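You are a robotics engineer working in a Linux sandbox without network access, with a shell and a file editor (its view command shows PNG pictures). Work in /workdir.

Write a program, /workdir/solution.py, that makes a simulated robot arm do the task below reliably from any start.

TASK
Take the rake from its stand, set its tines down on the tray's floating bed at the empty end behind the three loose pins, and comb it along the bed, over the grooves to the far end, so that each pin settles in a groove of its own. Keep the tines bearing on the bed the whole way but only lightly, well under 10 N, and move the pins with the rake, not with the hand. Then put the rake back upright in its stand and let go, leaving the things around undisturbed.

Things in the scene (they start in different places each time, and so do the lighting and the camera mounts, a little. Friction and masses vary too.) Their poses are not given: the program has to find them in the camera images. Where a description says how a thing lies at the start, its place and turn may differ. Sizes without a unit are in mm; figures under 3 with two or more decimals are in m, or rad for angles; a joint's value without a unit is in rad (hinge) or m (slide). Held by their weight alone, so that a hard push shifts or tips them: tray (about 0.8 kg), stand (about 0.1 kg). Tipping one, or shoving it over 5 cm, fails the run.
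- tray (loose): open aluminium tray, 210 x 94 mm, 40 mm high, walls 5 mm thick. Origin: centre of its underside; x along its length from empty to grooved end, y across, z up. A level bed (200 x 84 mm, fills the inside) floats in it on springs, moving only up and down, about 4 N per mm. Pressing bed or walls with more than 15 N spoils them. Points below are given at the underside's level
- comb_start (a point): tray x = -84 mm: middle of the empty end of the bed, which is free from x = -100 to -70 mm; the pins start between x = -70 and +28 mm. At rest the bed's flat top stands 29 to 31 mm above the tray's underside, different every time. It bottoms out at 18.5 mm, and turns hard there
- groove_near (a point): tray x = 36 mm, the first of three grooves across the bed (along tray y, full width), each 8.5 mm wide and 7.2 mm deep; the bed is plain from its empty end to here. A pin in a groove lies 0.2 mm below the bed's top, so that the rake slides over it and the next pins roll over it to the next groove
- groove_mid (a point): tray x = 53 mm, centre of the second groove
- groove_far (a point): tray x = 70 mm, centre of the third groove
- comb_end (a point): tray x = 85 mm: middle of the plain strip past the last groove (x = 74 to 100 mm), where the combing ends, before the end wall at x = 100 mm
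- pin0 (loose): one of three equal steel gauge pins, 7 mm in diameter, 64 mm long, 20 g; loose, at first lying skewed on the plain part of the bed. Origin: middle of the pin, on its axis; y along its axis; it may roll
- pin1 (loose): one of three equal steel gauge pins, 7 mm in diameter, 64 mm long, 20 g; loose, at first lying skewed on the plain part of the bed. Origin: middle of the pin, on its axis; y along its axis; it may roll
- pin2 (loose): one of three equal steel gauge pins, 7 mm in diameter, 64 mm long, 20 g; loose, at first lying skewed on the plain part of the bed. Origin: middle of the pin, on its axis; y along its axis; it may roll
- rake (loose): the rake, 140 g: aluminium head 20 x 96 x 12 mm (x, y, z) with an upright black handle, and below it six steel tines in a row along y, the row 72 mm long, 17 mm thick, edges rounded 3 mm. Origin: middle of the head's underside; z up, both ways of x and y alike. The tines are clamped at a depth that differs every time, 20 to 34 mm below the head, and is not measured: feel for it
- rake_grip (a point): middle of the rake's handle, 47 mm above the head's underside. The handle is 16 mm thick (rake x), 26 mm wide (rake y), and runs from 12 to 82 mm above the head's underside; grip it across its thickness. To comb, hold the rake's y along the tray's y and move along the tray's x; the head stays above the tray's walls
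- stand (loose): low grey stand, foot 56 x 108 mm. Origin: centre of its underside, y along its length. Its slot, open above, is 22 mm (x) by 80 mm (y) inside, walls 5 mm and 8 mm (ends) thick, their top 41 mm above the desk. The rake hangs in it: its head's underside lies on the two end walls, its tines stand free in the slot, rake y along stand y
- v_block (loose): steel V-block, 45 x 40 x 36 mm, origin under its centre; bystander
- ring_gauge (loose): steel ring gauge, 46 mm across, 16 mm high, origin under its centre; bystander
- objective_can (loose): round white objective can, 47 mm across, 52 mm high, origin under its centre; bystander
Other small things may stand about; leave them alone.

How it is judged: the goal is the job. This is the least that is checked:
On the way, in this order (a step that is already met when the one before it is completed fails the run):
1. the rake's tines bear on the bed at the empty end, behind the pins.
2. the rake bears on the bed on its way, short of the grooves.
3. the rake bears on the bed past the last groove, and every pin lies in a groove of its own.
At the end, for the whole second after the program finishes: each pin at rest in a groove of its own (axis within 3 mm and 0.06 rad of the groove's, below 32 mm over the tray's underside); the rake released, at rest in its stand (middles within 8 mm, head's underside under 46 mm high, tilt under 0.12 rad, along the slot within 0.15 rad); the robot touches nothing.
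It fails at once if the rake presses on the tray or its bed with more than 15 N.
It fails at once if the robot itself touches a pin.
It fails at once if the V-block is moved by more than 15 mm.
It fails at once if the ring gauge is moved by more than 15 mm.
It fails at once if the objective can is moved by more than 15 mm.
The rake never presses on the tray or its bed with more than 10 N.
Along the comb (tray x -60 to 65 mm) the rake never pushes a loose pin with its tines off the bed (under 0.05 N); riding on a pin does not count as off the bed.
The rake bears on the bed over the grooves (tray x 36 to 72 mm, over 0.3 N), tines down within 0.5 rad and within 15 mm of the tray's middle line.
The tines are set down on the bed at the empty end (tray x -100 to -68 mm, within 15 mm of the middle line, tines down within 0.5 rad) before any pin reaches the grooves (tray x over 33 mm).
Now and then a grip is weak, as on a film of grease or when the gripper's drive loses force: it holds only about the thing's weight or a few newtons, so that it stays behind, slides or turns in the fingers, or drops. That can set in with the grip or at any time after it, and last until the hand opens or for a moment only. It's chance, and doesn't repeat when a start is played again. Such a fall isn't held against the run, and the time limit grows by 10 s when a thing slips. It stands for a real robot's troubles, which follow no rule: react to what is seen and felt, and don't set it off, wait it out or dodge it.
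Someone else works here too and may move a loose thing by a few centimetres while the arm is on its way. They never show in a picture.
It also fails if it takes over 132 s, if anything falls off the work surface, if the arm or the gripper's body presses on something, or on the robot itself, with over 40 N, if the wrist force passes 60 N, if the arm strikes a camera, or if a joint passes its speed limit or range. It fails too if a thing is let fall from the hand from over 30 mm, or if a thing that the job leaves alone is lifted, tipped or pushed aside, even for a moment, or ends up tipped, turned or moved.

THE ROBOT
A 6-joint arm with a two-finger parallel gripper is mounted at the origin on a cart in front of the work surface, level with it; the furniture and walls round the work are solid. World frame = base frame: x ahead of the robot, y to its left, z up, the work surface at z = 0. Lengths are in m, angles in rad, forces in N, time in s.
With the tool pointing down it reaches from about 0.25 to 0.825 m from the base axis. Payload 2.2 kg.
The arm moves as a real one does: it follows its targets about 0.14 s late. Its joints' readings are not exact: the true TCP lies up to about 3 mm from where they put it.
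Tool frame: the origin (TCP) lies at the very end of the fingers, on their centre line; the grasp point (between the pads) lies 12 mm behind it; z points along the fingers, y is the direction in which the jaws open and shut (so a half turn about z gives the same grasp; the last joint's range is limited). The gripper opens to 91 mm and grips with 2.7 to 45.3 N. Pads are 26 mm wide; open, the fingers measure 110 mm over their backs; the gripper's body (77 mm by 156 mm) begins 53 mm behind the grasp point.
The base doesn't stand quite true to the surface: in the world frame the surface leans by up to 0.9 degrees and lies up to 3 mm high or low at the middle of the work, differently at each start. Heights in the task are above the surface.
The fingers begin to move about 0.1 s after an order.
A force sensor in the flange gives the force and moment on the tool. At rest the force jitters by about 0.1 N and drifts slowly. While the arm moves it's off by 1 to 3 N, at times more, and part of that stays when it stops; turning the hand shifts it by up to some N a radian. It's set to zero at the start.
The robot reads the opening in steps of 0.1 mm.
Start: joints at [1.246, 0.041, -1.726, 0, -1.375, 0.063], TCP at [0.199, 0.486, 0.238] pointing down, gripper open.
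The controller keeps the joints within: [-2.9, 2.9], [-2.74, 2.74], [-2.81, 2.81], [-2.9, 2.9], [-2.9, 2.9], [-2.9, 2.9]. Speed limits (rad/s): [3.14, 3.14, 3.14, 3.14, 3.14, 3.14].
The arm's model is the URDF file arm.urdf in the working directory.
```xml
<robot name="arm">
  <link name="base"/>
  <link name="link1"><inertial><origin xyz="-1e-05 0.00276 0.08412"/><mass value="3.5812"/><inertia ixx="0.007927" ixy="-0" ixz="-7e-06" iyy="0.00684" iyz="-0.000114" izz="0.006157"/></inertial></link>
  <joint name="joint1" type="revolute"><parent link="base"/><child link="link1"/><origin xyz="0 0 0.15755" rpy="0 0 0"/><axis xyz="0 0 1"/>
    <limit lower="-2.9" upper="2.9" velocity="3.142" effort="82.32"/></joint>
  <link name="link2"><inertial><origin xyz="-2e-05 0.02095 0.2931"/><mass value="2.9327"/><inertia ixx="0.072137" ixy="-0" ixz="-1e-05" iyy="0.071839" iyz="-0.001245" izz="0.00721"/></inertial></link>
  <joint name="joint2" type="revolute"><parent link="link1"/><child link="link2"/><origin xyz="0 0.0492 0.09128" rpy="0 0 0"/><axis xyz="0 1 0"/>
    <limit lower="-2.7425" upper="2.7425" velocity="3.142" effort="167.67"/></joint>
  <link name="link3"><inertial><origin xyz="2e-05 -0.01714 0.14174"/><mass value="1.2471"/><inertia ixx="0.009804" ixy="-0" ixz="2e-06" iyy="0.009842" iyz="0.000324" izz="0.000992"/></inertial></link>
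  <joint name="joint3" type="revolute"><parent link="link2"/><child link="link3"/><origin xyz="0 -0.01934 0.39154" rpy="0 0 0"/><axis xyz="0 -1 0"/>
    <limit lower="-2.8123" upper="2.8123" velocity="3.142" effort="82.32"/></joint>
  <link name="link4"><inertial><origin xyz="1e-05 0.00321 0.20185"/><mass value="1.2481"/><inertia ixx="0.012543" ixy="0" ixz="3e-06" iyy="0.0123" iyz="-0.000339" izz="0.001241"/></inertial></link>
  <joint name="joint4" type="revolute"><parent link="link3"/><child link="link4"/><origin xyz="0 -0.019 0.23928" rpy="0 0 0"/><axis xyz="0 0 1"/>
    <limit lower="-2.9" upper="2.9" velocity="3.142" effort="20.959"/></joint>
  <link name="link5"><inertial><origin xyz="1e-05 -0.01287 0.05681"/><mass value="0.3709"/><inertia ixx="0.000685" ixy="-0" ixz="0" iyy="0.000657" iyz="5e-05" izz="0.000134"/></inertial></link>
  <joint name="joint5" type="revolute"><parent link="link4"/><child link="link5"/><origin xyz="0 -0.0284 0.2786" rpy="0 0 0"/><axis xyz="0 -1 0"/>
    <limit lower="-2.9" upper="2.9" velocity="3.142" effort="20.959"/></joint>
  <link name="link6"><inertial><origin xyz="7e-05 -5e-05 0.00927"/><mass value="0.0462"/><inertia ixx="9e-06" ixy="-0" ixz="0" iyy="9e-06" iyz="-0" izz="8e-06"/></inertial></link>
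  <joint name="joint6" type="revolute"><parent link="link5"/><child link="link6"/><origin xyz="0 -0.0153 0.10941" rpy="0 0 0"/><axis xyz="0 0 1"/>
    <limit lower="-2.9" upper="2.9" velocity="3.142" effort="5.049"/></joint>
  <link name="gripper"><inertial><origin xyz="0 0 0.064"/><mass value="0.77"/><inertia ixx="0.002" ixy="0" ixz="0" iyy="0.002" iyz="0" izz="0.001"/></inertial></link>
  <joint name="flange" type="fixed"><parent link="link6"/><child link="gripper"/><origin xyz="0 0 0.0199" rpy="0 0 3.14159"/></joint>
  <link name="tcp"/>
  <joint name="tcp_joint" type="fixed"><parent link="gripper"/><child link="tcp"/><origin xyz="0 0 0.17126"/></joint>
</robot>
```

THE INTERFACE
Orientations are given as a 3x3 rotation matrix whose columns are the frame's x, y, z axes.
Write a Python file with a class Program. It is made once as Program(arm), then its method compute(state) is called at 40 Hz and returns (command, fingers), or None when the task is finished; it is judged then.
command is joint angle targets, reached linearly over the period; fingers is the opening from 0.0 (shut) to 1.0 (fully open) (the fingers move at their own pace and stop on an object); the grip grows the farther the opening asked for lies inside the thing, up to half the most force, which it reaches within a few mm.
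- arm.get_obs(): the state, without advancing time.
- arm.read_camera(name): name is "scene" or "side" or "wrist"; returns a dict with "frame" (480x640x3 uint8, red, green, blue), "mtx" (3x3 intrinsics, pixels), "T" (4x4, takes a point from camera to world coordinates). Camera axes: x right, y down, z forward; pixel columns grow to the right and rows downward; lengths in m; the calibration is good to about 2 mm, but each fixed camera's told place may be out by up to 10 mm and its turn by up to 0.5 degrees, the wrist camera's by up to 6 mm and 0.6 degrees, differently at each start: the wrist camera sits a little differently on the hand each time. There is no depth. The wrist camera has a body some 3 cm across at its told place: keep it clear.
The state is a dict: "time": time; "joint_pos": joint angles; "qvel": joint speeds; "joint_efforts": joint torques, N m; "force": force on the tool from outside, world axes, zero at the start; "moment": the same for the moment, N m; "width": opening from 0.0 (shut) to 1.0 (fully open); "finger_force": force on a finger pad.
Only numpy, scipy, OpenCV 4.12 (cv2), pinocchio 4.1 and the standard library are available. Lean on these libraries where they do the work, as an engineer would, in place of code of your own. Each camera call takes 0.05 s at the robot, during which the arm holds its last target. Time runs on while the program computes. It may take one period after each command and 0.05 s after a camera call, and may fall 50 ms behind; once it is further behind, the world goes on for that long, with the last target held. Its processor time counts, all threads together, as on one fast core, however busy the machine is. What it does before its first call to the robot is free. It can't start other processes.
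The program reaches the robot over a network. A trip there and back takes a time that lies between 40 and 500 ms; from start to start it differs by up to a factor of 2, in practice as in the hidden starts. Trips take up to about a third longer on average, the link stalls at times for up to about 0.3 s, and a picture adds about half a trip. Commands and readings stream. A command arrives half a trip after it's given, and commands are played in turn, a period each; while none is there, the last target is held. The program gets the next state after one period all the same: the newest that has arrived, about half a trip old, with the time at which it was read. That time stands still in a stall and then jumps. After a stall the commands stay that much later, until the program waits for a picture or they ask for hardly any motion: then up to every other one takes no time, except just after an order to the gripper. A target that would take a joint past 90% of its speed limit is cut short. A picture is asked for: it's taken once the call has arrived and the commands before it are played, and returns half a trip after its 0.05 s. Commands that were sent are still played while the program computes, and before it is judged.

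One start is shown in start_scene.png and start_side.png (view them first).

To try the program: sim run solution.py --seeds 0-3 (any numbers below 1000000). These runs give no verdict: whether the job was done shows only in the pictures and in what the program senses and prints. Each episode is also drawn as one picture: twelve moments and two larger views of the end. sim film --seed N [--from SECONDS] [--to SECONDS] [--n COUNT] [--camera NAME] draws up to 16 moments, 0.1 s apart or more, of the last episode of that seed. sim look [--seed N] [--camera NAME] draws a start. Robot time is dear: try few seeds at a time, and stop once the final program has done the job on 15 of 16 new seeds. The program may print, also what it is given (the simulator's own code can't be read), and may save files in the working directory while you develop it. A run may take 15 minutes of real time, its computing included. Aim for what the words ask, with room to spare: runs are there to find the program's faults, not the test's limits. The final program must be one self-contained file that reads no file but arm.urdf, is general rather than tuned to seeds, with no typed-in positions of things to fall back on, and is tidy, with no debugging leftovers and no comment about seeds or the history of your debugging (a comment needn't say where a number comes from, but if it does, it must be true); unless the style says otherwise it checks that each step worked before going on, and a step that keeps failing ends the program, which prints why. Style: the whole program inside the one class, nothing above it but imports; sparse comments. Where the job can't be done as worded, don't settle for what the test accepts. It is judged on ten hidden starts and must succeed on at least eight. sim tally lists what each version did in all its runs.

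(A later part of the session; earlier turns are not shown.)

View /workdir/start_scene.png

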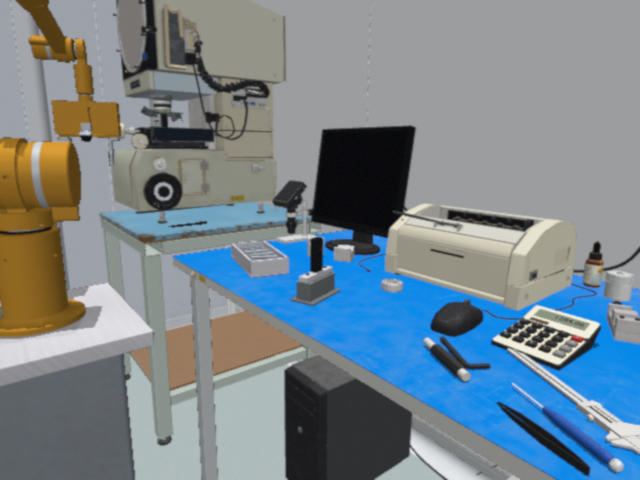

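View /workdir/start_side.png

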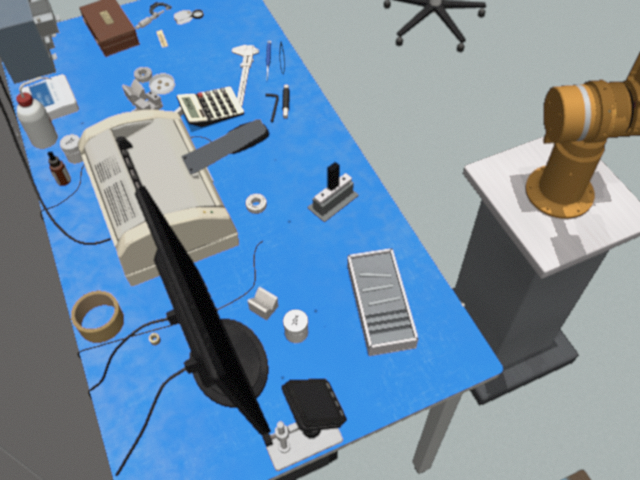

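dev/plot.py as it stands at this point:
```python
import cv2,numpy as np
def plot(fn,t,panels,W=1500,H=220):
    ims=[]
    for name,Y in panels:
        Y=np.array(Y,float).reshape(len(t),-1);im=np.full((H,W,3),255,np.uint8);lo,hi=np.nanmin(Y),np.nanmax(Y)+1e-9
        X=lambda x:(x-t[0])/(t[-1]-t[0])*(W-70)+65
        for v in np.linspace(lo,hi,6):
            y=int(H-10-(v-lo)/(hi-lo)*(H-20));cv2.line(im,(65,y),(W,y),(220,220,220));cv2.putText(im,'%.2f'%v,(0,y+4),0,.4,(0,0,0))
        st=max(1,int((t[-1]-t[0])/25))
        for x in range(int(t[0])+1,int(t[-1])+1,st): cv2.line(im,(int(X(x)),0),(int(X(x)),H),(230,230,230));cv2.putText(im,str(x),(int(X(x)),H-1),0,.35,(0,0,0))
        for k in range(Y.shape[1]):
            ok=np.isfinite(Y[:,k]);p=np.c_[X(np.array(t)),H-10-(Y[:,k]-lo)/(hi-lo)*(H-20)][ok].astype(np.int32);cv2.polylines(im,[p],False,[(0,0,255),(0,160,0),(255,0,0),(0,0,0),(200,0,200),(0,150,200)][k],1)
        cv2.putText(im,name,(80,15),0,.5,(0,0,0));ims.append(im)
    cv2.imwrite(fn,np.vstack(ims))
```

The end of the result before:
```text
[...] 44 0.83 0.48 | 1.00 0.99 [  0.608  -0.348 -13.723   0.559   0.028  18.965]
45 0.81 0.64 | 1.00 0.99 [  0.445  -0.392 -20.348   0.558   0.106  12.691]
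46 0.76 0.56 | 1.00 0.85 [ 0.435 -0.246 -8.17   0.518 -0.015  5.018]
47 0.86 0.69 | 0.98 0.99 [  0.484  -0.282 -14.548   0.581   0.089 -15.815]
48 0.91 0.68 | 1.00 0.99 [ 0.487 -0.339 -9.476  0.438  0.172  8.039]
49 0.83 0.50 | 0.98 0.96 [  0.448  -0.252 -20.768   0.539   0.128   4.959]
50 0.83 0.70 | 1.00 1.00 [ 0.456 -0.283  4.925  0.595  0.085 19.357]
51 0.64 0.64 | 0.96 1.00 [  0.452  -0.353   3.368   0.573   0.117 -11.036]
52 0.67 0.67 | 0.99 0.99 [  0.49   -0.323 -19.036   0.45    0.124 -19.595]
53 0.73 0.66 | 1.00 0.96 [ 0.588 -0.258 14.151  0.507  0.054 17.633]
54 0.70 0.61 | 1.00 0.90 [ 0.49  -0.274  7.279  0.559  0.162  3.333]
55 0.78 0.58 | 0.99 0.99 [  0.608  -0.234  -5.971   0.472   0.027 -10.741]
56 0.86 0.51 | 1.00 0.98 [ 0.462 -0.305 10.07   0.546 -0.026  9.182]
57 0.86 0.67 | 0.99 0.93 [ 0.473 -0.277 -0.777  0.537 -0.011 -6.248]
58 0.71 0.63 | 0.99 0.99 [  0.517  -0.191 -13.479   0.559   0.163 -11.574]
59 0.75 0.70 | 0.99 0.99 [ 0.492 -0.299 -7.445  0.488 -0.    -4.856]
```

```bash
cd /workdir; cat > dev/head.txt <<'E'
from collections import deque
from itertools import product

import cv2
import numpy as np
import pinocchio as pin
from scipy.optimize import least_squares


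class Program:
    """Comb three pins into their grooves with the rake, then put the rake back."""

    class Setback(Exception):
        """A step did not work; it may be tried again."""

    DT = 0.025
    OPENING = 0.091
    PARTS = {"tray": ((-0.105, -0.047, 0), (0.105, 0.047, 0.040)),
             "foot": ((-0.028, -0.054, 0), (0.028, 0.054, 0.004)),
             "tower": ((-0.016, -0.048, 0.004), (0.016, 0.048, 0.041)),
             "head": ((-0.010, -0.048, 0), (0.010, 0.048, 0.012)),
             "handle": ((-0.0077, -0.0127, 0.012), (0.0077, 0.0127, 0.0817))}
    THINGS = {"tray": ("tray",), "stand": ("foot", "tower"), "rake": ("head", "handle")}
    BODY = ((-0.039, -0.078, -0.15), (0.039, 0.078, -0.065))
    # Fixed furniture that overhangs the work area: the printer's paper support, the microscope's screen.
    KEEP_OUT = (((0.572, -0.343, 0.148), (0.80, -0.283, 0.174)),
                ((0.67, 0.235, 0.09), (0.79, 0.35, 0.20)))
    MOUNT_SPREAD = np.array([0.004] * 3 + [0.006] * 3)
    SEAT_SPREAD = np.array([0.0015, 0.002, 0.0003, 0.004, 0.004, 0.02])
    GRIP_SPREAD = np.array([0.0007, 0.004, 0.004, 0.04, 0.004, 0.004])
    GRIP_HEIGHT = 0.045
    GROOVES = np.array([0.036, 0.053, 0.070])
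    COMB_START, COMB_END = -0.085, 0.086
    BED_TOP, BED_STIFFNESS, BEARING = 0.030, 4000.0, 3.5
    CARRY = 0.088

    def __init__(self, arm):
        self.arm = arm
        self.model = pin.buildModelFromUrdf("arm.urdf")
        self.data = self.model.createData()
        self.tcp = self.model.getFrameId("tcp")
        self.SEAT = self.pose(z=0.041)
        self.edges = {}
        for name, parts in self.THINGS.items():
            found = [self.box_edges(self.PARTS[part], 0.005 if name == "tray" else 0.003) for part in parts]
            self.edges[name] = (np.vstack([f[0] for f in found]), np.vstack([f[1] for f in found]),
                                np.repeat(parts, [len(f[0]) for f in found]))
        self.history = deque(maxlen=200)
        self.state = self.q = None
        self.fingers = 1.0
        self.eye, self.mount = np.eye(4), np.eye(4)  # wrist camera: told place on the hand, and its correction
        self.scene = {}
        self.grip = None  # the rake's pose in the hand, while it is held
        self.lean = 0.0
        self.bed = None  # the rake's height in the tray's frame as its tines touch: at x = 0, and slope
        self.steps = self.job()

    def compute(self, state):
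        self.state = state
        if self.q is None:
            self.q = np.array(state["joint_pos"])
        self.fresh = not self.history or state["time"] > self.history[-1]["time"]
        if self.fresh:
            self.history.append(state)
        try:
            next(self.steps)
        except StopIteration:
            return None
        except self.Setback as why:
            print(f"stopped: {why}")
            return None
        return self.q.copy(), self.fingers

E
cat > dev/motion.txt <<'E'

    def look(self, camera="wrist"):
        yield from self.wait(0.2)
        return self.digest(self.arm.read_camera(camera), camera == "wrist")

    def locate(self, view, names, fixed=(), radius=0.06):
        """Refresh the poses of things that stand together, searching if they are not where they were."""
        base = names[0]
        start = {name: self.scene[name] for name in (*names, *fixed)}
        for searched in (False, True):
            if searched:
                yaws = self.heading(start[base]) + np.arange(-0.45, 0.46, 0.075)
                found, _ = self.search(view, names, start[base][:3, 3], radius, 0.004, yaws)
                if found is None:
                    break
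                start.update({name: found @ self.SEAT if name == "rake" else found for name in names})
            free = {name: (base, self.SEAT_SPREAD) if name == "rake" else self.on_desk(start[name]) for name in names}
            scene, share = self.fit([view], start, free)
            self.note("locate", view, scene, share)
            if share[base] > (0.5 if searched else 0.75):
                moved = np.linalg.norm(scene[base][:2, 3] - self.scene[base][:2, 3])
                self.scene.update({name: scene[name] for name in names})
                return moved
        raise self.Setback(f"cannot see the {base}")

    def note(self, *a):
        pass

    # ------------------------------------------------------------------ motion

    def fk(self, q):
        pin.framesForwardKinematics(self.model, self.data, np.asarray(q))
        return self.data.oMf[self.tcp].homogeneous.copy()

    def ik(self, T, q):
        q = q.copy()
        for _ in range(60):
            error = self.gap(self.fk(q), T)
            if np.abs(error).max() < 1e-6:
                return q if (np.abs(q) < self.model.upperPositionLimit - 0.03).all() else None
            J = pin.computeFrameJacobian(self.model, self.data, q, self.tcp)
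            step = np.linalg.solve(J.T @ J + 1e-6 * np.eye(6), J.T @ error)
            q += step * min(1.0, 0.3 / np.abs(step).max())
        return None

    def solve(self, T):
        q = self.ik(T, self.q)
        if q is None:
            raise self.Setback("a pose is out of reach")
        return q

    def jaws(self):
        return self.state["width"] * self.OPENING

    def force(self, count=4):
        return np.mean([s["force"] for s in list(self.history)[-count:]], axis=0)

    def tick(self):
        yield
        if self.grip is not None and self.jaws() < 0.011:
            raise self.Setback("the rake fell from the hand")

    def wait(self, seconds):
        for _ in range(round(seconds / self.DT)):
            yield from self.tick()

    def settle(self):
        for _ in range(80):
            if np.abs(self.state["joint_pos"] - self.q).max() < 0.004 and np.abs(self.state["qvel"]).max() < 0.01:
                return
            yield from self.tick()

    def move(self, T, speed=0.2, straight=True, guard=14.0):
        """Smooth move of the hand; it stops and backs off if it meets something."""
        T0, q0, q1 = self.fk(self.q), self.q, self.solve(T)
        way, rest, trail = self.gap(T0, T), self.force(), []
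        length = np.linalg.norm(way[:3])
        seconds = max(length / speed, 2.4 * np.sqrt(length * 0.2 / max(speed, 0.2)), np.abs(q1 - q0).max(), 0.3)
        count = int(seconds / self.DT)
        for u in np.arange(1, count + 1) / count:
            u = u ** 3 * (10 - 15 * u + 6 * u * u)
            trail.append(self.q)
            self.q = self.solve(T0 @ self.shift(u * way)) if straight else q0 + u * (q1 - q0)
            yield from self.tick()
            if np.linalg.norm(self.force() - rest) > guard:
                for self.q in trail[:-40:-1]:
                    yield from self.tick()
                raise self.Setback("the hand met something on its way")

    def feel_down(self, travel, lead, threshold=1.2):
        """Lower the hand until it meets a force, never more than lead ahead of the newest reading.
        Returns the force reading just before the touch, or None if nothing was met."""
        T0, done, trace = self.fk(self.q), 0.0, []
        for _ in range(800):
            sunk = T0[2, 3] - self.fk(self.state["joint_pos"])[2, 3]
            if self.fresh and sunk > -0.002:
                trace.append((sunk, *self.state["force"]))
            if len(trace) > 8:
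                past = np.array(trace[:-4])
                clear = past[past[:, 0] < sunk - 0.0006]
                rest = np.median(clear[-50:, 1:] if len(clear) > 4 else past[:8, 1:], axis=0)
                if self.force()[2] - rest[2] > threshold:
                    return rest
            if sunk > travel - 0.0003:
                break
            done = max(done, min(done + 3 * lead * self.DT, sunk + lead, travel))
            self.q = self.solve(self.pose(z=-done) @ T0)
            yield from self.tick()
        return None

    # -------------------------------------------------------------- hand poses

    def hold(self, lean):
        """The hand in the rake's frame, leaning towards the rake's +y."""
        s, c = np.sin(lean), np.cos(lean)
        T = np.eye(4)
        T[:3, :3] = [[0, -1, 0], [-c, 0, -s], [s, 0, -c]]
        T[:3, 3] = (0, 0, self.GRIP_HEIGHT) + 0.012 * T[:3, 2]
        return T

    def facing(self, T):
        """The half turn, or none, that points a thing's y at the robot."""
        return self.pose(yaw=0 if T[:2, 1] @ T[:2, 3] < 0 else np.pi)

    def vantage(self, point, turn, lean, distance):
        T = self.pose(yaw=np.arctan2(point[1], point[0]) + np.pi / 2 + turn) @ self.hold(lean)
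        T[:3, 3] += point - self.apply(T @ self.eye, np.array([0, -0.15, 1]) * distance)
        return T

    def over_tray(self, x, y, z, yaw=0.0):
        tray = self.scene["tray"]
        return tray @ self.pose(x, y, z, yaw) @ self.facing(tray) @ np.linalg.inv(self.grip)

    def over_stand(self, z, back=0.0):
        return self.scene["stand"] @ self.pose(0, back, z) @ np.linalg.inv(self.grip)

    def clearance(self, hand):
        points = self.apply(hand, self.box_edges(self.BODY, 0.01)[0])
        outside = [np.maximum(lo - points, points - hi) for lo, hi in np.array(self.KEEP_OUT)]
        return min(o.max(1).min() for o in outside)

    def choose_lean(self):
        """The least lean of the hand that keeps it clear of the furniture at the stand and the tray."""
        tray = self.scene["tray"]
        stops = [self.scene["rake"] @ self.pose(z=z) for z in np.linspace(0, self.CARRY - 0.041, 5)]
        stops += [tray @ self.pose(x, 0, 0.057) @ self.facing(tray) for x in (self.COMB_START, 0, self.COMB_END)]
        room = {}
        for lean in np.radians([0, 20, 30, 40, 50, 58, 65]):
            hands = [T @ self.hold(lean) for T in stops]
            if all(self.ik(T, self.q) is not None for T in hands):
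                room[lean] = min(0.012, *map(self.clearance, hands))
        if not room:
            raise self.Setback("the rake or the tray is out of reach")
        return max(room, key=room.get)
E
cat > dev/job.txt <<'E'

    # --------------------------------------------------------------------- job

    def job(self):
        yield from self.survey()
        yield from self.take_rake()
        yield from self.inspect_tray()
        yield from self.set_down(self.COMB_START, 0, 0)
        yield from self.stroke([(self.COMB_START, 0, 0), (0.005, 0, 0), (self.COMB_END, 0, 0)], (0.016, 0.010))
        yield from self.rise()
        yield from self.inspect_tray()
        yield from self.put_back()

    def survey(self):
        """Find the things from the side camera, then calibrate the wrist camera on the tray."""
        view = self.digest(self.arm.read_camera("side"), False)
        ahead = (0.55, 0.0)
        tray, a = self.search(view, ["tray"], ahead, 0.42, 0.010, np.arange(0, np.pi, 0.15))
        stand, b = self.search(view, ["stand", "rake"], ahead, 0.42, 0.007, np.arange(0, np.pi, 0.22))
        if min(a, b) < 0.25:
            raise self.Setback("cannot find the tray and the rake")
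        scene, _ = self.fit([view], dict(tray=tray, stand=stand, rake=stand @ self.SEAT),
                            dict(tray=self.on_desk(tray), stand=self.on_desk(stand), rake=("stand", self.SEAT_SPREAD)),
                            reaches=(6, 3, 2))
        stand = scene["stand"] @ self.facing(scene["stand"])
        self.scene = dict(tray=self.grooved_end_first(view, scene["tray"]), stand=stand, rake=stand @ self.SEAT)
        self.eye = np.linalg.inv(self.fk(self.q)) @ self.arm.read_camera("wrist")["T"]
        views = []
        for turn, lean in ((0.7, 0.0), (-0.7, 0.45)) * 3:
            yield from self.move(self.vantage(self.scene["tray"][:3, 3], turn, lean, 0.36), 0.3, straight=False)
            views = views[-1:] + [(yield from self.look())]
            self.locate(views[-1], ["tray"])
            if len(views) == 2:
                tray = self.scene["tray"]
                scene, share = self.fit(views, dict(tray=tray), dict(tray=self.on_desk(tray)), True, (20, 12, 6, 3, 2))
                self.note("calib", views[0], scene, share)
                if share["tray"] > 0.6 and (np.abs(self.gap(np.eye(4), self.mount)) < 2.5 * self.MOUNT_SPREAD).all():
                    self.scene.update(scene)
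                    return
                self.mount = np.eye(4)
        raise self.Setback("the wrist camera's views of the tray do not agree")

    def take_rake(self):
        pair = ["stand", "rake"]
        yield from self.move(self.vantage(self.apply(self.scene["rake"], np.zeros(3)), 0, 0.5, 0.31), 0.3)
        self.locate((yield from self.look()), pair)
        self.lean = self.choose_lean()
        hold = self.hold(self.lean)
        for back in (0.07, 0.0):
            for _ in range(3):
                yield from self.move(self.scene["rake"] @ hold @ self.pose(z=-back), 0.2 if back else 0.07)
                if self.locate((yield from self.look()), pair) < 0.008:
                    break
        yield from self.move(self.scene["rake"] @ hold)
        yield from self.close()
        self.grip = np.linalg.inv(hold)
        yield from self.move(self.over_stand(self.CARRY - 0.007), 0.05)
        self.check_grip((yield from self.look()), ["stand"])
        yield from self.move(self.over_stand(self.CARRY, 0.04 * np.sin(self.lean)))

    def close(self):
        self.fingers = 0.0
        for _ in range(140):
            yield
            recent = [s["width"] for s in list(self.history)[-6:]]
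            if self.jaws() < 0.024 and np.ptp(recent) < 0.002:
                break
        if abs(self.jaws() - 0.016) > 0.003:
            raise self.Setback("the fingers did not close on the handle")

    def check_grip(self, view, others):
        hand = view["T"] @ np.linalg.inv(self.eye)
        scene = {name: self.scene[name] for name in others}
        scene["rake"] = hand @ self.grip
        scene, share = self.fit([view], scene, dict(rake=(scene["rake"], self.GRIP_SPREAD)), reaches=(8, 4, 2.5, 2))
        grip = np.linalg.inv(hand) @ scene["rake"]
        self.note("grip", view, scene, (share, self.gap(self.grip, grip)))
        self.grip, self.scene["rake"] = grip, scene["rake"]

    def inspect_tray(self):
        tray = self.scene["tray"]
        back = 0.07 * np.sin(self.lean) * self.facing(tray)[0, 0]
        yield from self.move(self.over_tray(self.COMB_START, back, self.CARRY + 0.015))
        view = yield from self.look()
        self.check_grip(view, ["tray"])
        self.locate(view, ["tray"], ["rake"])

    def set_down(self, x, y, yaw):
        """Feel for the bed with the tines."""
        if self.bed is None:
            top, travel = self.BED_TOP + 0.034 + 0.006, 0.028
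        else:
            top, travel = self.bed[0] + self.bed[1] * x + 0.004, 0.009
        yield from self.move(self.over_tray(x, y, self.CARRY, yaw))
        yield from self.move(self.over_tray(x, y, top, yaw), 0.05)
        self.zero = yield from self.feel_down(travel, 0.0011)
        if self.zero is None:
            raise self.Setback("the tines found no bed")
        self.bed = np.array([self.touch()[1], 0.0])

    def touch(self):
        """Where along the tray the rake is, and its height there were it just touching the bed."""
        rake = np.linalg.inv(self.scene["tray"]) @ self.fk(self.state["joint_pos"]) @ self.grip
        return rake[0, 3], rake[2, 3] + (self.state["force"][2] - self.zero[2]) / self.BED_STIFFNESS

    def stroke(self, corners, speeds):
        """Draw the tines along the bed through corners (x, y, yaw), bearing lightly."""
        corners = np.array(corners, float)
        lengths = np.linalg.norm(np.diff(corners, axis=0) * (1, 1, 0.036), axis=1)
        times = np.r_[0, np.cumsum(lengths / speeds)]
        height = (np.linalg.inv(self.scene["tray"]) @ self.fk(self.q) @ self.grip)[2, 3]
        doubt = np.diag([3e-4, 0.006]) ** 2
        origin = corners[0, 0]
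        bed = np.array([self.bed[0] + self.bed[1] * origin, self.bed[1]])
        way = np.array([1.0, -1.0])
        sent, seen = way * self.q[1:3], way * self.state["joint_pos"][1:3]
        t = pace = 0.0
        for _ in range(int((times[-1] + 20) / self.DT)):
            if self.fresh:
                x, h = self.touch()
                H = np.array([1, x - origin])
                doubt[0, 0] += 2e-5 ** 2
                gain = doubt @ H / (H @ doubt @ H + 2.5e-4 ** 2)
                bed = bed + gain * (h - H @ bed)
                doubt -= np.outer(gain, H @ doubt)
            # The shoulder and elbow stick when they reverse: hold the path until they are seen to follow.
            joints = self.state["joint_pos"][1:3]
            turned = seen - way * joints > 4e-4
            way[turned] *= -1
            seen = np.where(turned, way * joints, np.maximum(seen, way * joints))
            sent = np.where(turned, way * self.q[1:3], np.maximum(sent, way * self.q[1:3]))
            slack = (sent - way * self.q[1:3]).max()
            load = self.force() - self.zero
            go = np.clip((0.0016 - slack) / 5e-4, 0, 1) * (1.2 < load[2] < 7.0)
            pace = min(go, pace + 0.08)
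            t += pace * self.DT
            x, y, yaw = (np.interp(t, times, c) for c in corners.T)
            aim = bed[0] + bed[1] * (x - origin) - self.BEARING / self.BED_STIFFNESS
            height += np.clip(aim - height, -0.0015 * self.DT, 0.004 * self.DT)
            self.q = self.solve(self.over_tray(x, y, height, yaw))
            self.dbg = (x, y, yaw, height, bed[0] + bed[1] * (x - origin), pace, *load)
            yield from self.tick()
            if np.hypot(*load[:2]) > 5.0:
                raise self.Setback("the rake jammed")
            if t >= times[-1]:
                self.bed = np.array([bed[0] - bed[1] * origin, bed[1]])
                yield from self.settle()
                yield from self.wait(0.3)
                return
        raise self.Setback("the rake does not get along the bed")

    def rise(self):
        T = self.fk(self.q)
        yield from self.move(self.pose(z=self.CARRY - (T @ self.grip)[2, 3]) @ T, 0.06)

    def put_back(self):
        depth = self.bed[0] - self.BED_TOP
        yield from self.move(self.over_stand(self.CARRY + 0.005, 0.06 * np.sin(self.lean)))
        view = yield from self.look()
        self.check_grip(view, ["stand"])
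        self.locate(view, ["stand"], ["rake"])
        yield from self.move(self.over_stand(0.041 + depth + 0.005))
        if (yield from self.feel_down(0.009, 0.003, 2.5)) is not None:
            raise self.Setback("the tines missed the slot")
        yield from self.move(self.over_stand(0.046), 0.025)
        yield from self.feel_down(0.010, 0.0015, 1.5)
        hand = self.fk(self.state["joint_pos"])
        yield from self.move(hand)
        self.grip, self.fingers = None, 1.0
        yield from self.wait(0.6)
        yield from self.move(hand @ self.pose(z=-0.07), 0.1)
        self.locate((yield from self.look()), ["stand", "rake"])
E
cat > dev/dbg.txt <<'E'


import pickle, time, traceback
_Base = Program
class Program(_Base):
    def __init__(s, arm):
        s.log=[]; s.notes=[]; s.dbg=None; super().__init__(arm)
    def note(s, tag, view, scene, info):
        s.notes.append(dict(tag=tag,t=s.state['time'],frame=view['rgb'].astype('u1'),mtx=view['K'],T=view['T'],wrist=view['wrist'],jaws=view['jaws'],scene={k:v.copy() for k,v in scene.items()},mount=s.mount.copy(),eye=s.eye.copy(),info=info,grip=s.grip))
        with np.printoptions(precision=4,suppress=True,linewidth=200,legacy='1.25'):
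            if VERBOSE: print('%.1f'%s.state['time'],tag,info,{k:np.r_[v[:3,3],s.heading(v)] for k,v in scene.items()} if tag!='grip' else '')
    def compute(s, st):
        s.dbg=None
        try: r=super().compute(st)
        except Exception: traceback.print_exc(file=__import__('sys').stdout); r=None
        g=s.steps;names=[]
        while g is not None and g.gi_frame is not None: names.append(g.gi_code.co_name); g=g.gi_yieldfrom
        s.log.append(dict(st,cmd=s.q.copy(),dbg=s.dbg,where='/'.join(names),fing=s.fingers))
        if r is None:
            key='%05d'%int(abs(s.notes[0]['scene'][next(iter(s.notes[0]['scene']))][0,3])*1e5) if s.notes else 'x'
            fn=f'dev/d/r{int(time.time()*1000)}.pk';pickle.dump((s.notes,s.log),open(fn,'wb'))
            D=np.array([l['dbg'] for l in s.log if l['dbg'] is not None]).reshape(-1,9);D=D[D[:,5]>0]
            print(fn,'lean %.0f'%np.degrees(s.lean),'bed',s.bed,'Fz %.1f..%.1f Fxy %.1f'%(D[:,8].min(),D[:,8].max(),np.hypot(D[:,6],D[:,7]).max()) if len(D) else '')
        return r
VERBOSE=True
E
cat > dev/mk.sh <<'E'
cd /workdir; cat dev/head.txt dev/vision.txt dev/motion.txt dev/job.txt > dev/sol.py; cat dev/sol.py dev/dbg.txt > trial.py
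E
sh dev/mk.sh; sim run trial.py --seeds 0
```

```text
seed 0: ran (53.78 s, 1.47 s of it while the program computed)
  peaks (forces smoothed over 0.04 s; joint_speed as a share of its limit): {'wrist_N': 7.96, 'joint_speed': 0.66}
  printed:
    3.9 locate {'tray': 1.0} {'tray': array([0.4811, 0.1104, 0.0048, 1.2386])}
    6.6 locate {'tray': 1.0} {'tray': array([0.4799, 0.1129, 0.002 , 1.2381])}
    6.6 calib {'tray': 1.0} {'tray': array([0.4821, 0.1118, 0.0012, 1.2401])}
    8.5 locate {'stand': 0.9931972789115646, 'rake': 0.7642857142857142} {'stand': array([ 0.4739, -0.291 , -0.0051,  1.5172]), 'rake': array([ 0.4743, -0.2925,  0.0357,  1.487 ])}
    9.9 locate {'stand': 1.0, 'rake': 0.9745762711864406} {'stand': array([ 0.4728, -0.2911, -0.0012,  1.5166]), 'rake': array([ 0.4724, -0.2919,  0.0398,  1.5221])}
    11.4 locate {'stand': 1.0, 'rake': 0.8641975308641975} {'stand': array([ 0.4727, -0.2918, -0.0013,  1.5159]), 'rake': array([ 0.4722, -0.2926,  0.0397,  1.5146])}
    14.4 grip ({'rake': 0.8490566037735849}, array([-0.0011,  0.0007,  0.0002, -0.0059, -0.0006,  0.0011])) 
    16.9 grip ({'rake': 0.8709677419354839}, array([-0.0002,  0.001 ,  0.0009, -0.0028, -0.0007, -0.0007])) 
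    16.9 locate {'tray': 1.0} {'tray': array([0.4806, 0.1133, 0.0034, 1.2411]), 'rake': array([0.4546, 0.0305, 0.1062, 1.241 ])}
    41.8 grip ({'rake': 0.8507462686567164}, array([-0.0002,  0.001 , -0.0042,  0.0281,  0.0003, -0.0003])) 
    41.8 locate {'tray': 1.0} {'tray': array([0.4807, 0.1129, 0.0038, 1.2413]), 'rake': array([0.4532, 0.033 , 0.1027, 1.2408])}
    43.9 grip ({'rake': 0.8805970149253731}, array([ 0.0001, -0.0017,  0.0031, -0.0207,  0.0005,  0.0013])) 
    43.9 locate {'stand': 1.0} {'stand': array([ 0.4728, -0.2913, -0.0016,  1.5159]), 'rake': array([ 0.4721, -0.2912,  0.0942,  1.5177])}
    51.9 locate {'stand': 1.0, 'rake': 0.9696969696969697} {'stand': array([ 0.4728, -0.2912, -0.0013,  1.5169]), 'rake': array([ 0.4736, -0.291 ,  0.0397,  1.524 ])}
    dev/d/r1799218875089.pk lean 0 bed [0.06221224 0.00202148] Fz 1.5..5.4 Fxy 1.8
seed 0 drawn, picture: /workdir/pics/film_6_0.png
1 run
```

```bash
cd /workdir; cat > dev/v.py <<'E'
import sys,pickle,glob
sys.path.insert(0,'dev');from plot import plot
from sol import *
np.set_printoptions(precision=4,suppress=True,linewidth=170,legacy='1.25')
def load(k):
    return pickle.load(open(sorted(glob.glob('dev/d/r*'))[k] if isinstance(k,int) else glob.glob(f'dev/d/r*{k}.pk')[0],'rb'))
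def mk(n):
    p=Program(None);p.eye=n['eye'];p.mount=n['mount'];p.state=dict(width=n['jaws']/.091);p.scene=dict(n['scene']);p.grip=n['grip']
    return p,p.digest(n,n['wrist'])
def draw(n,ov=True):
    p,v=mk(n);im=n['frame'][:,:,::-1].copy();sc=n['scene']
    for k in sc if ov else ():
        P,N,kk=p.outline(v,sc,k)
        for u,c in zip(p.project(v['K'],p.camera(v),p.apply(sc[k],P)),kk): im[int(u[1]+.5),int(u[0]+.5)]={'blue':(0,0,255),'lit':(0,255,255),'grey':(0,255,0)}[c]
    cv2.putText(im,'%s %.1f'%(n['tag'],n['t']),(5,470),0,.7,(255,255,255),2);return im
def grid(ims,c=3):
    ims=ims+[0*ims[0]]*(-len(ims)%c);return np.vstack([np.hstack(ims[i:i+c]) for i in range(0,len(ims),c)])
def curves(L,fn,t0=0,t1=999):
    p=Program(None);L=[l for l in L if t0<l['time']<t1];t=np.array([l['time'] for l in L]);D=np.array([l['dbg'] if l['dbg'] is not None else [np.nan]*9 for l in L])
    if np.isnan(D).all(): D[:]=0
    Q=np.array([l['joint_pos'] for l in L]);C=np.array([l['cmd'] for l in L])
    plot(fn,t,[('F',[l['force'] for l in L]),('load',D[:,6:]),('height cmd, bed',D[:,3:5]*1e3),('x,y,yaw',D[:,:3]*(1e3,1e3,57.3)),('z',[1e3*p.fk(q)[2,3] for q in Q]),('cmd-q mrad j2 j3',((C-Q)[:,1:3]*1e3).clip(-5,5)),('width mm, finger N',[[min(l['width']*91,25),l['finger_force']] for l in L])],H=170)
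if __name__=='__main__':
    k=sys.argv[1];N,L=load(int(k) if k[0]=='-' else k)
    idx=[int(a) for a in sys.argv[2].split(',')] if len(sys.argv)>2 else range(len(N))
    cv2.imwrite('/tmp/a.png',grid([draw(N[i]) for i in idx]));curves(L,'/tmp/b.png',*map(float,sys.argv[3:]))
E
python dev/v.py -1 3,4,5,6,8,10,12,13,1
```

View /tmp/a.png

View /tmp/b.png

View /workdir/pics/film_6_0.png

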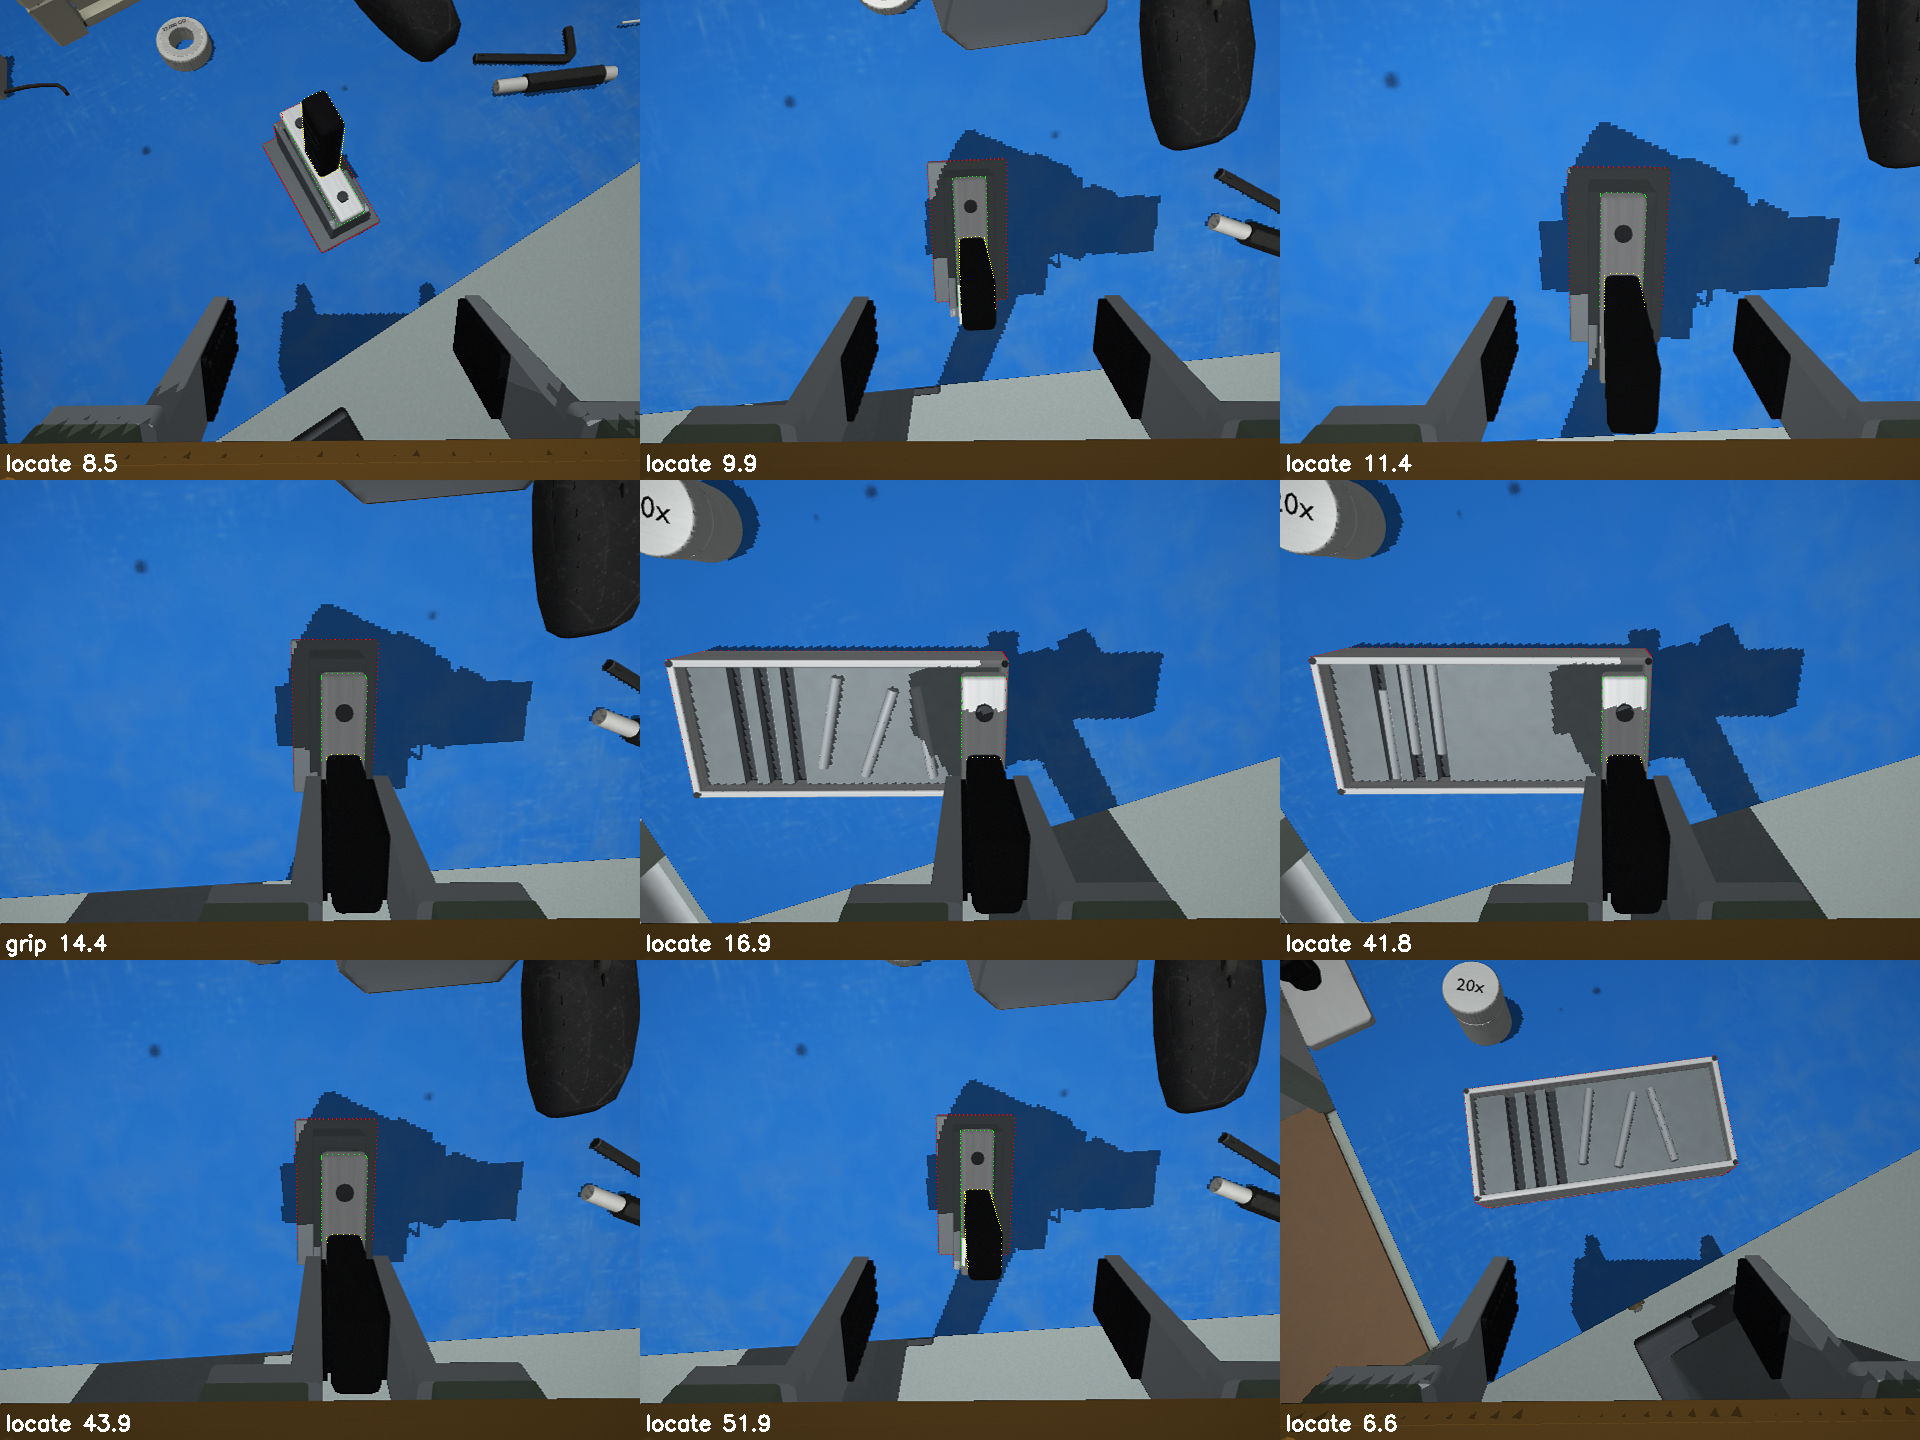

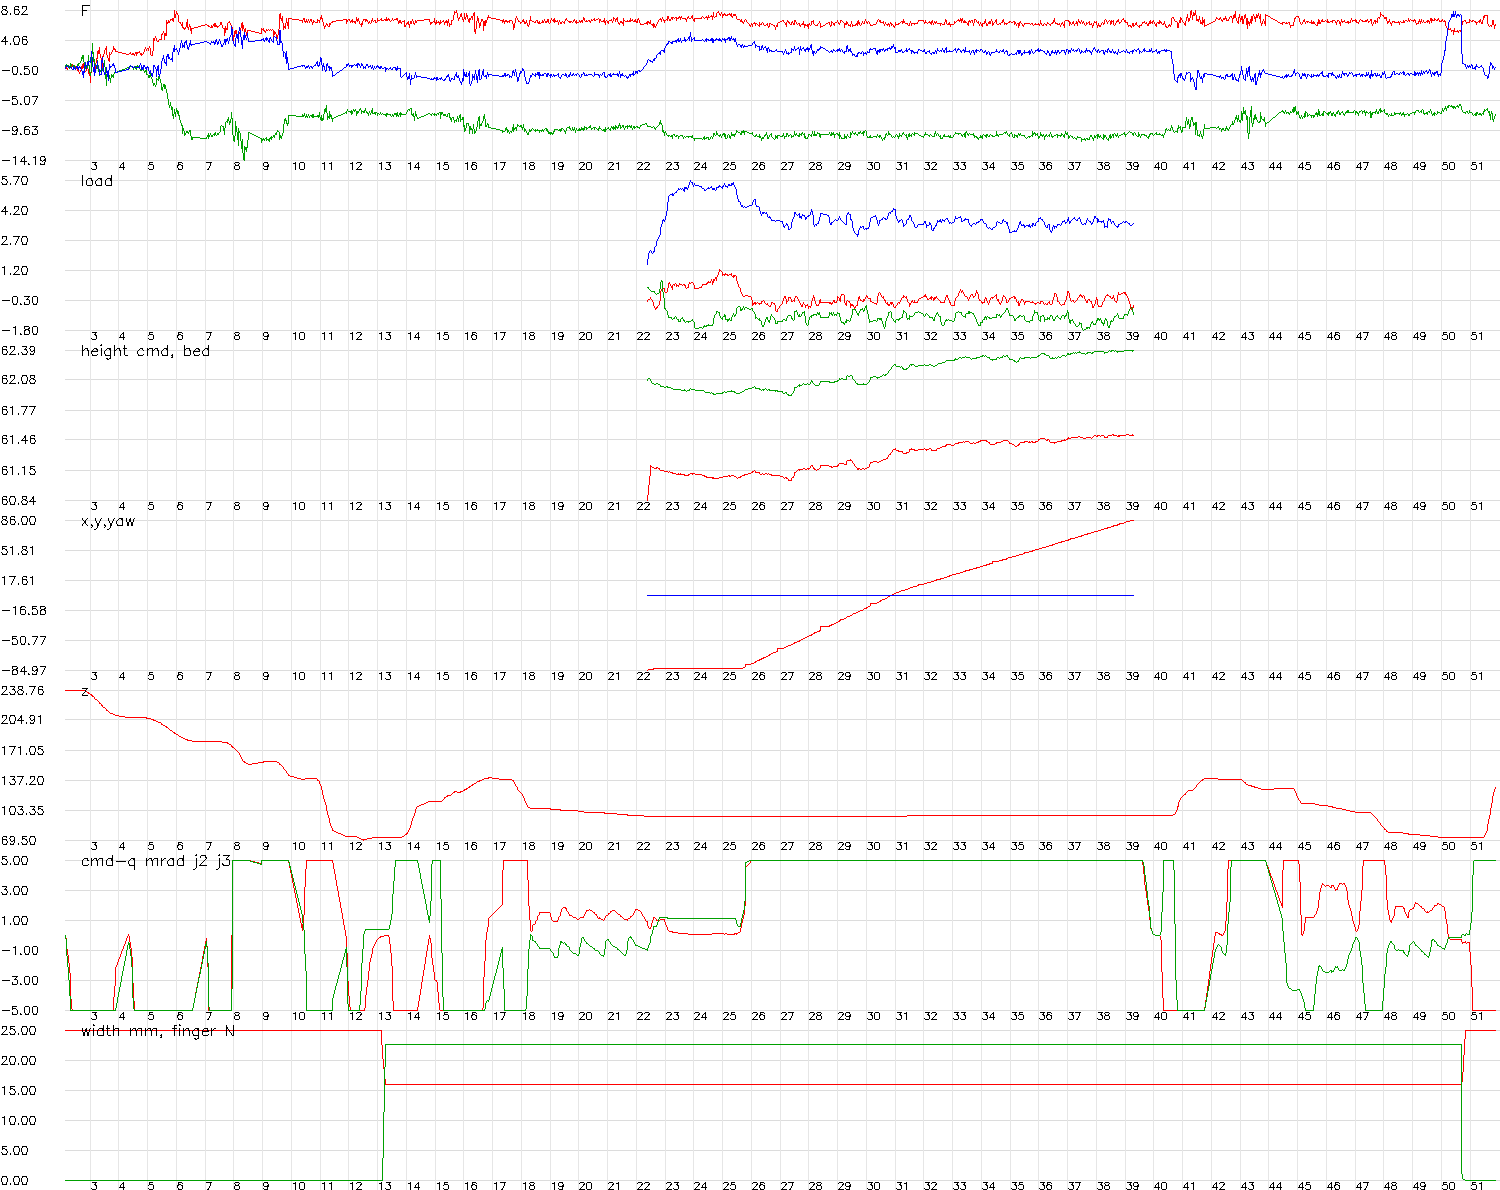

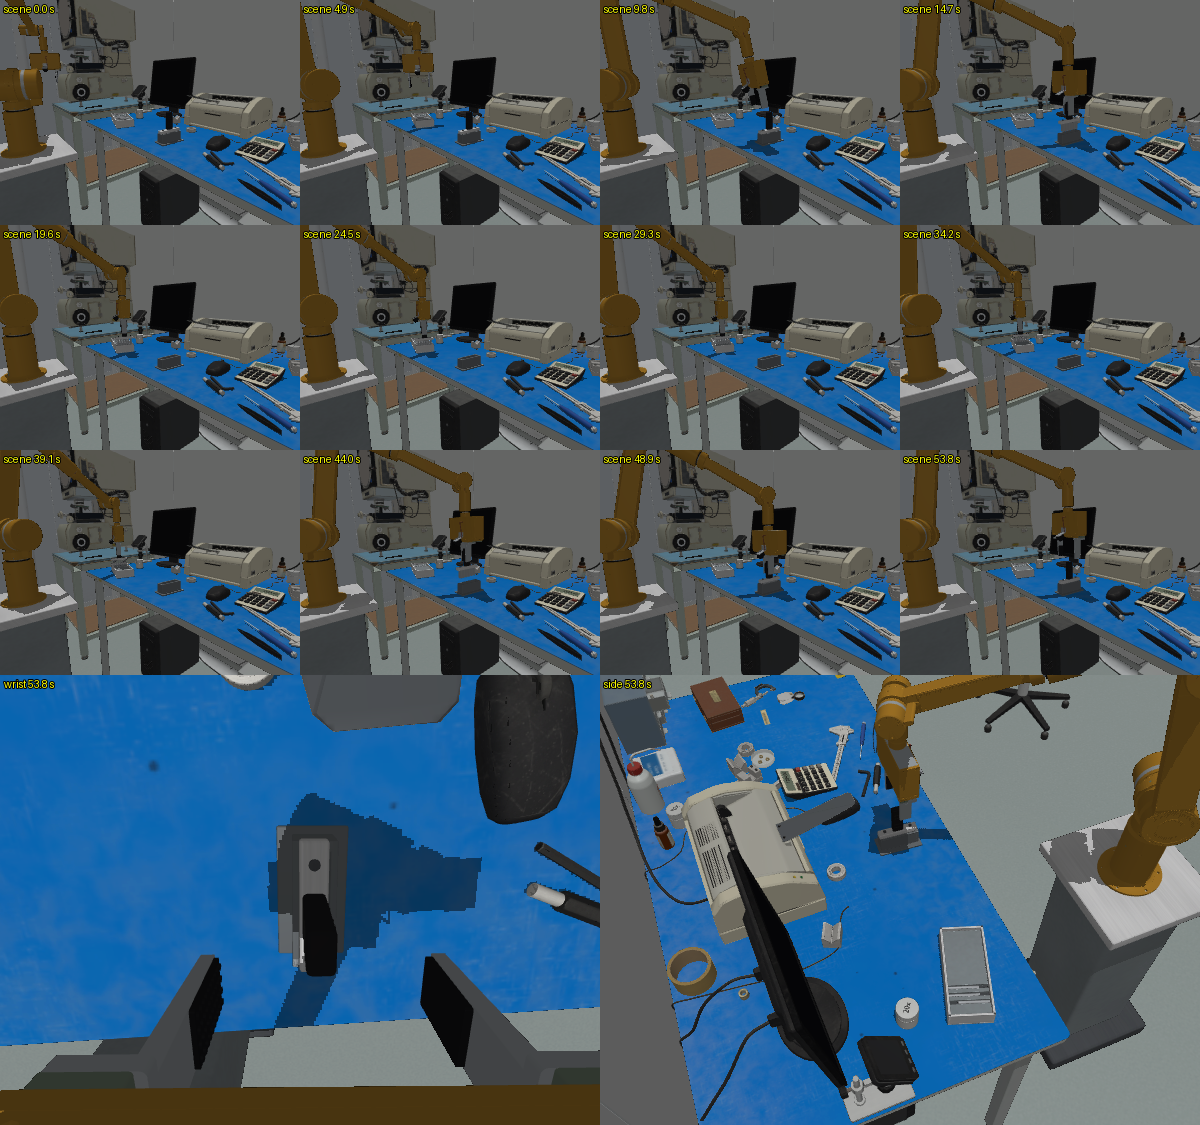

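```bash
cd /workdir; sim film --seed 0 --from 26.5 --to 39 --n 16 --camera wrist
```

```text
picture: /workdir/pics/part_0_0.png
```

View /workdir/pics/part_0_0.png

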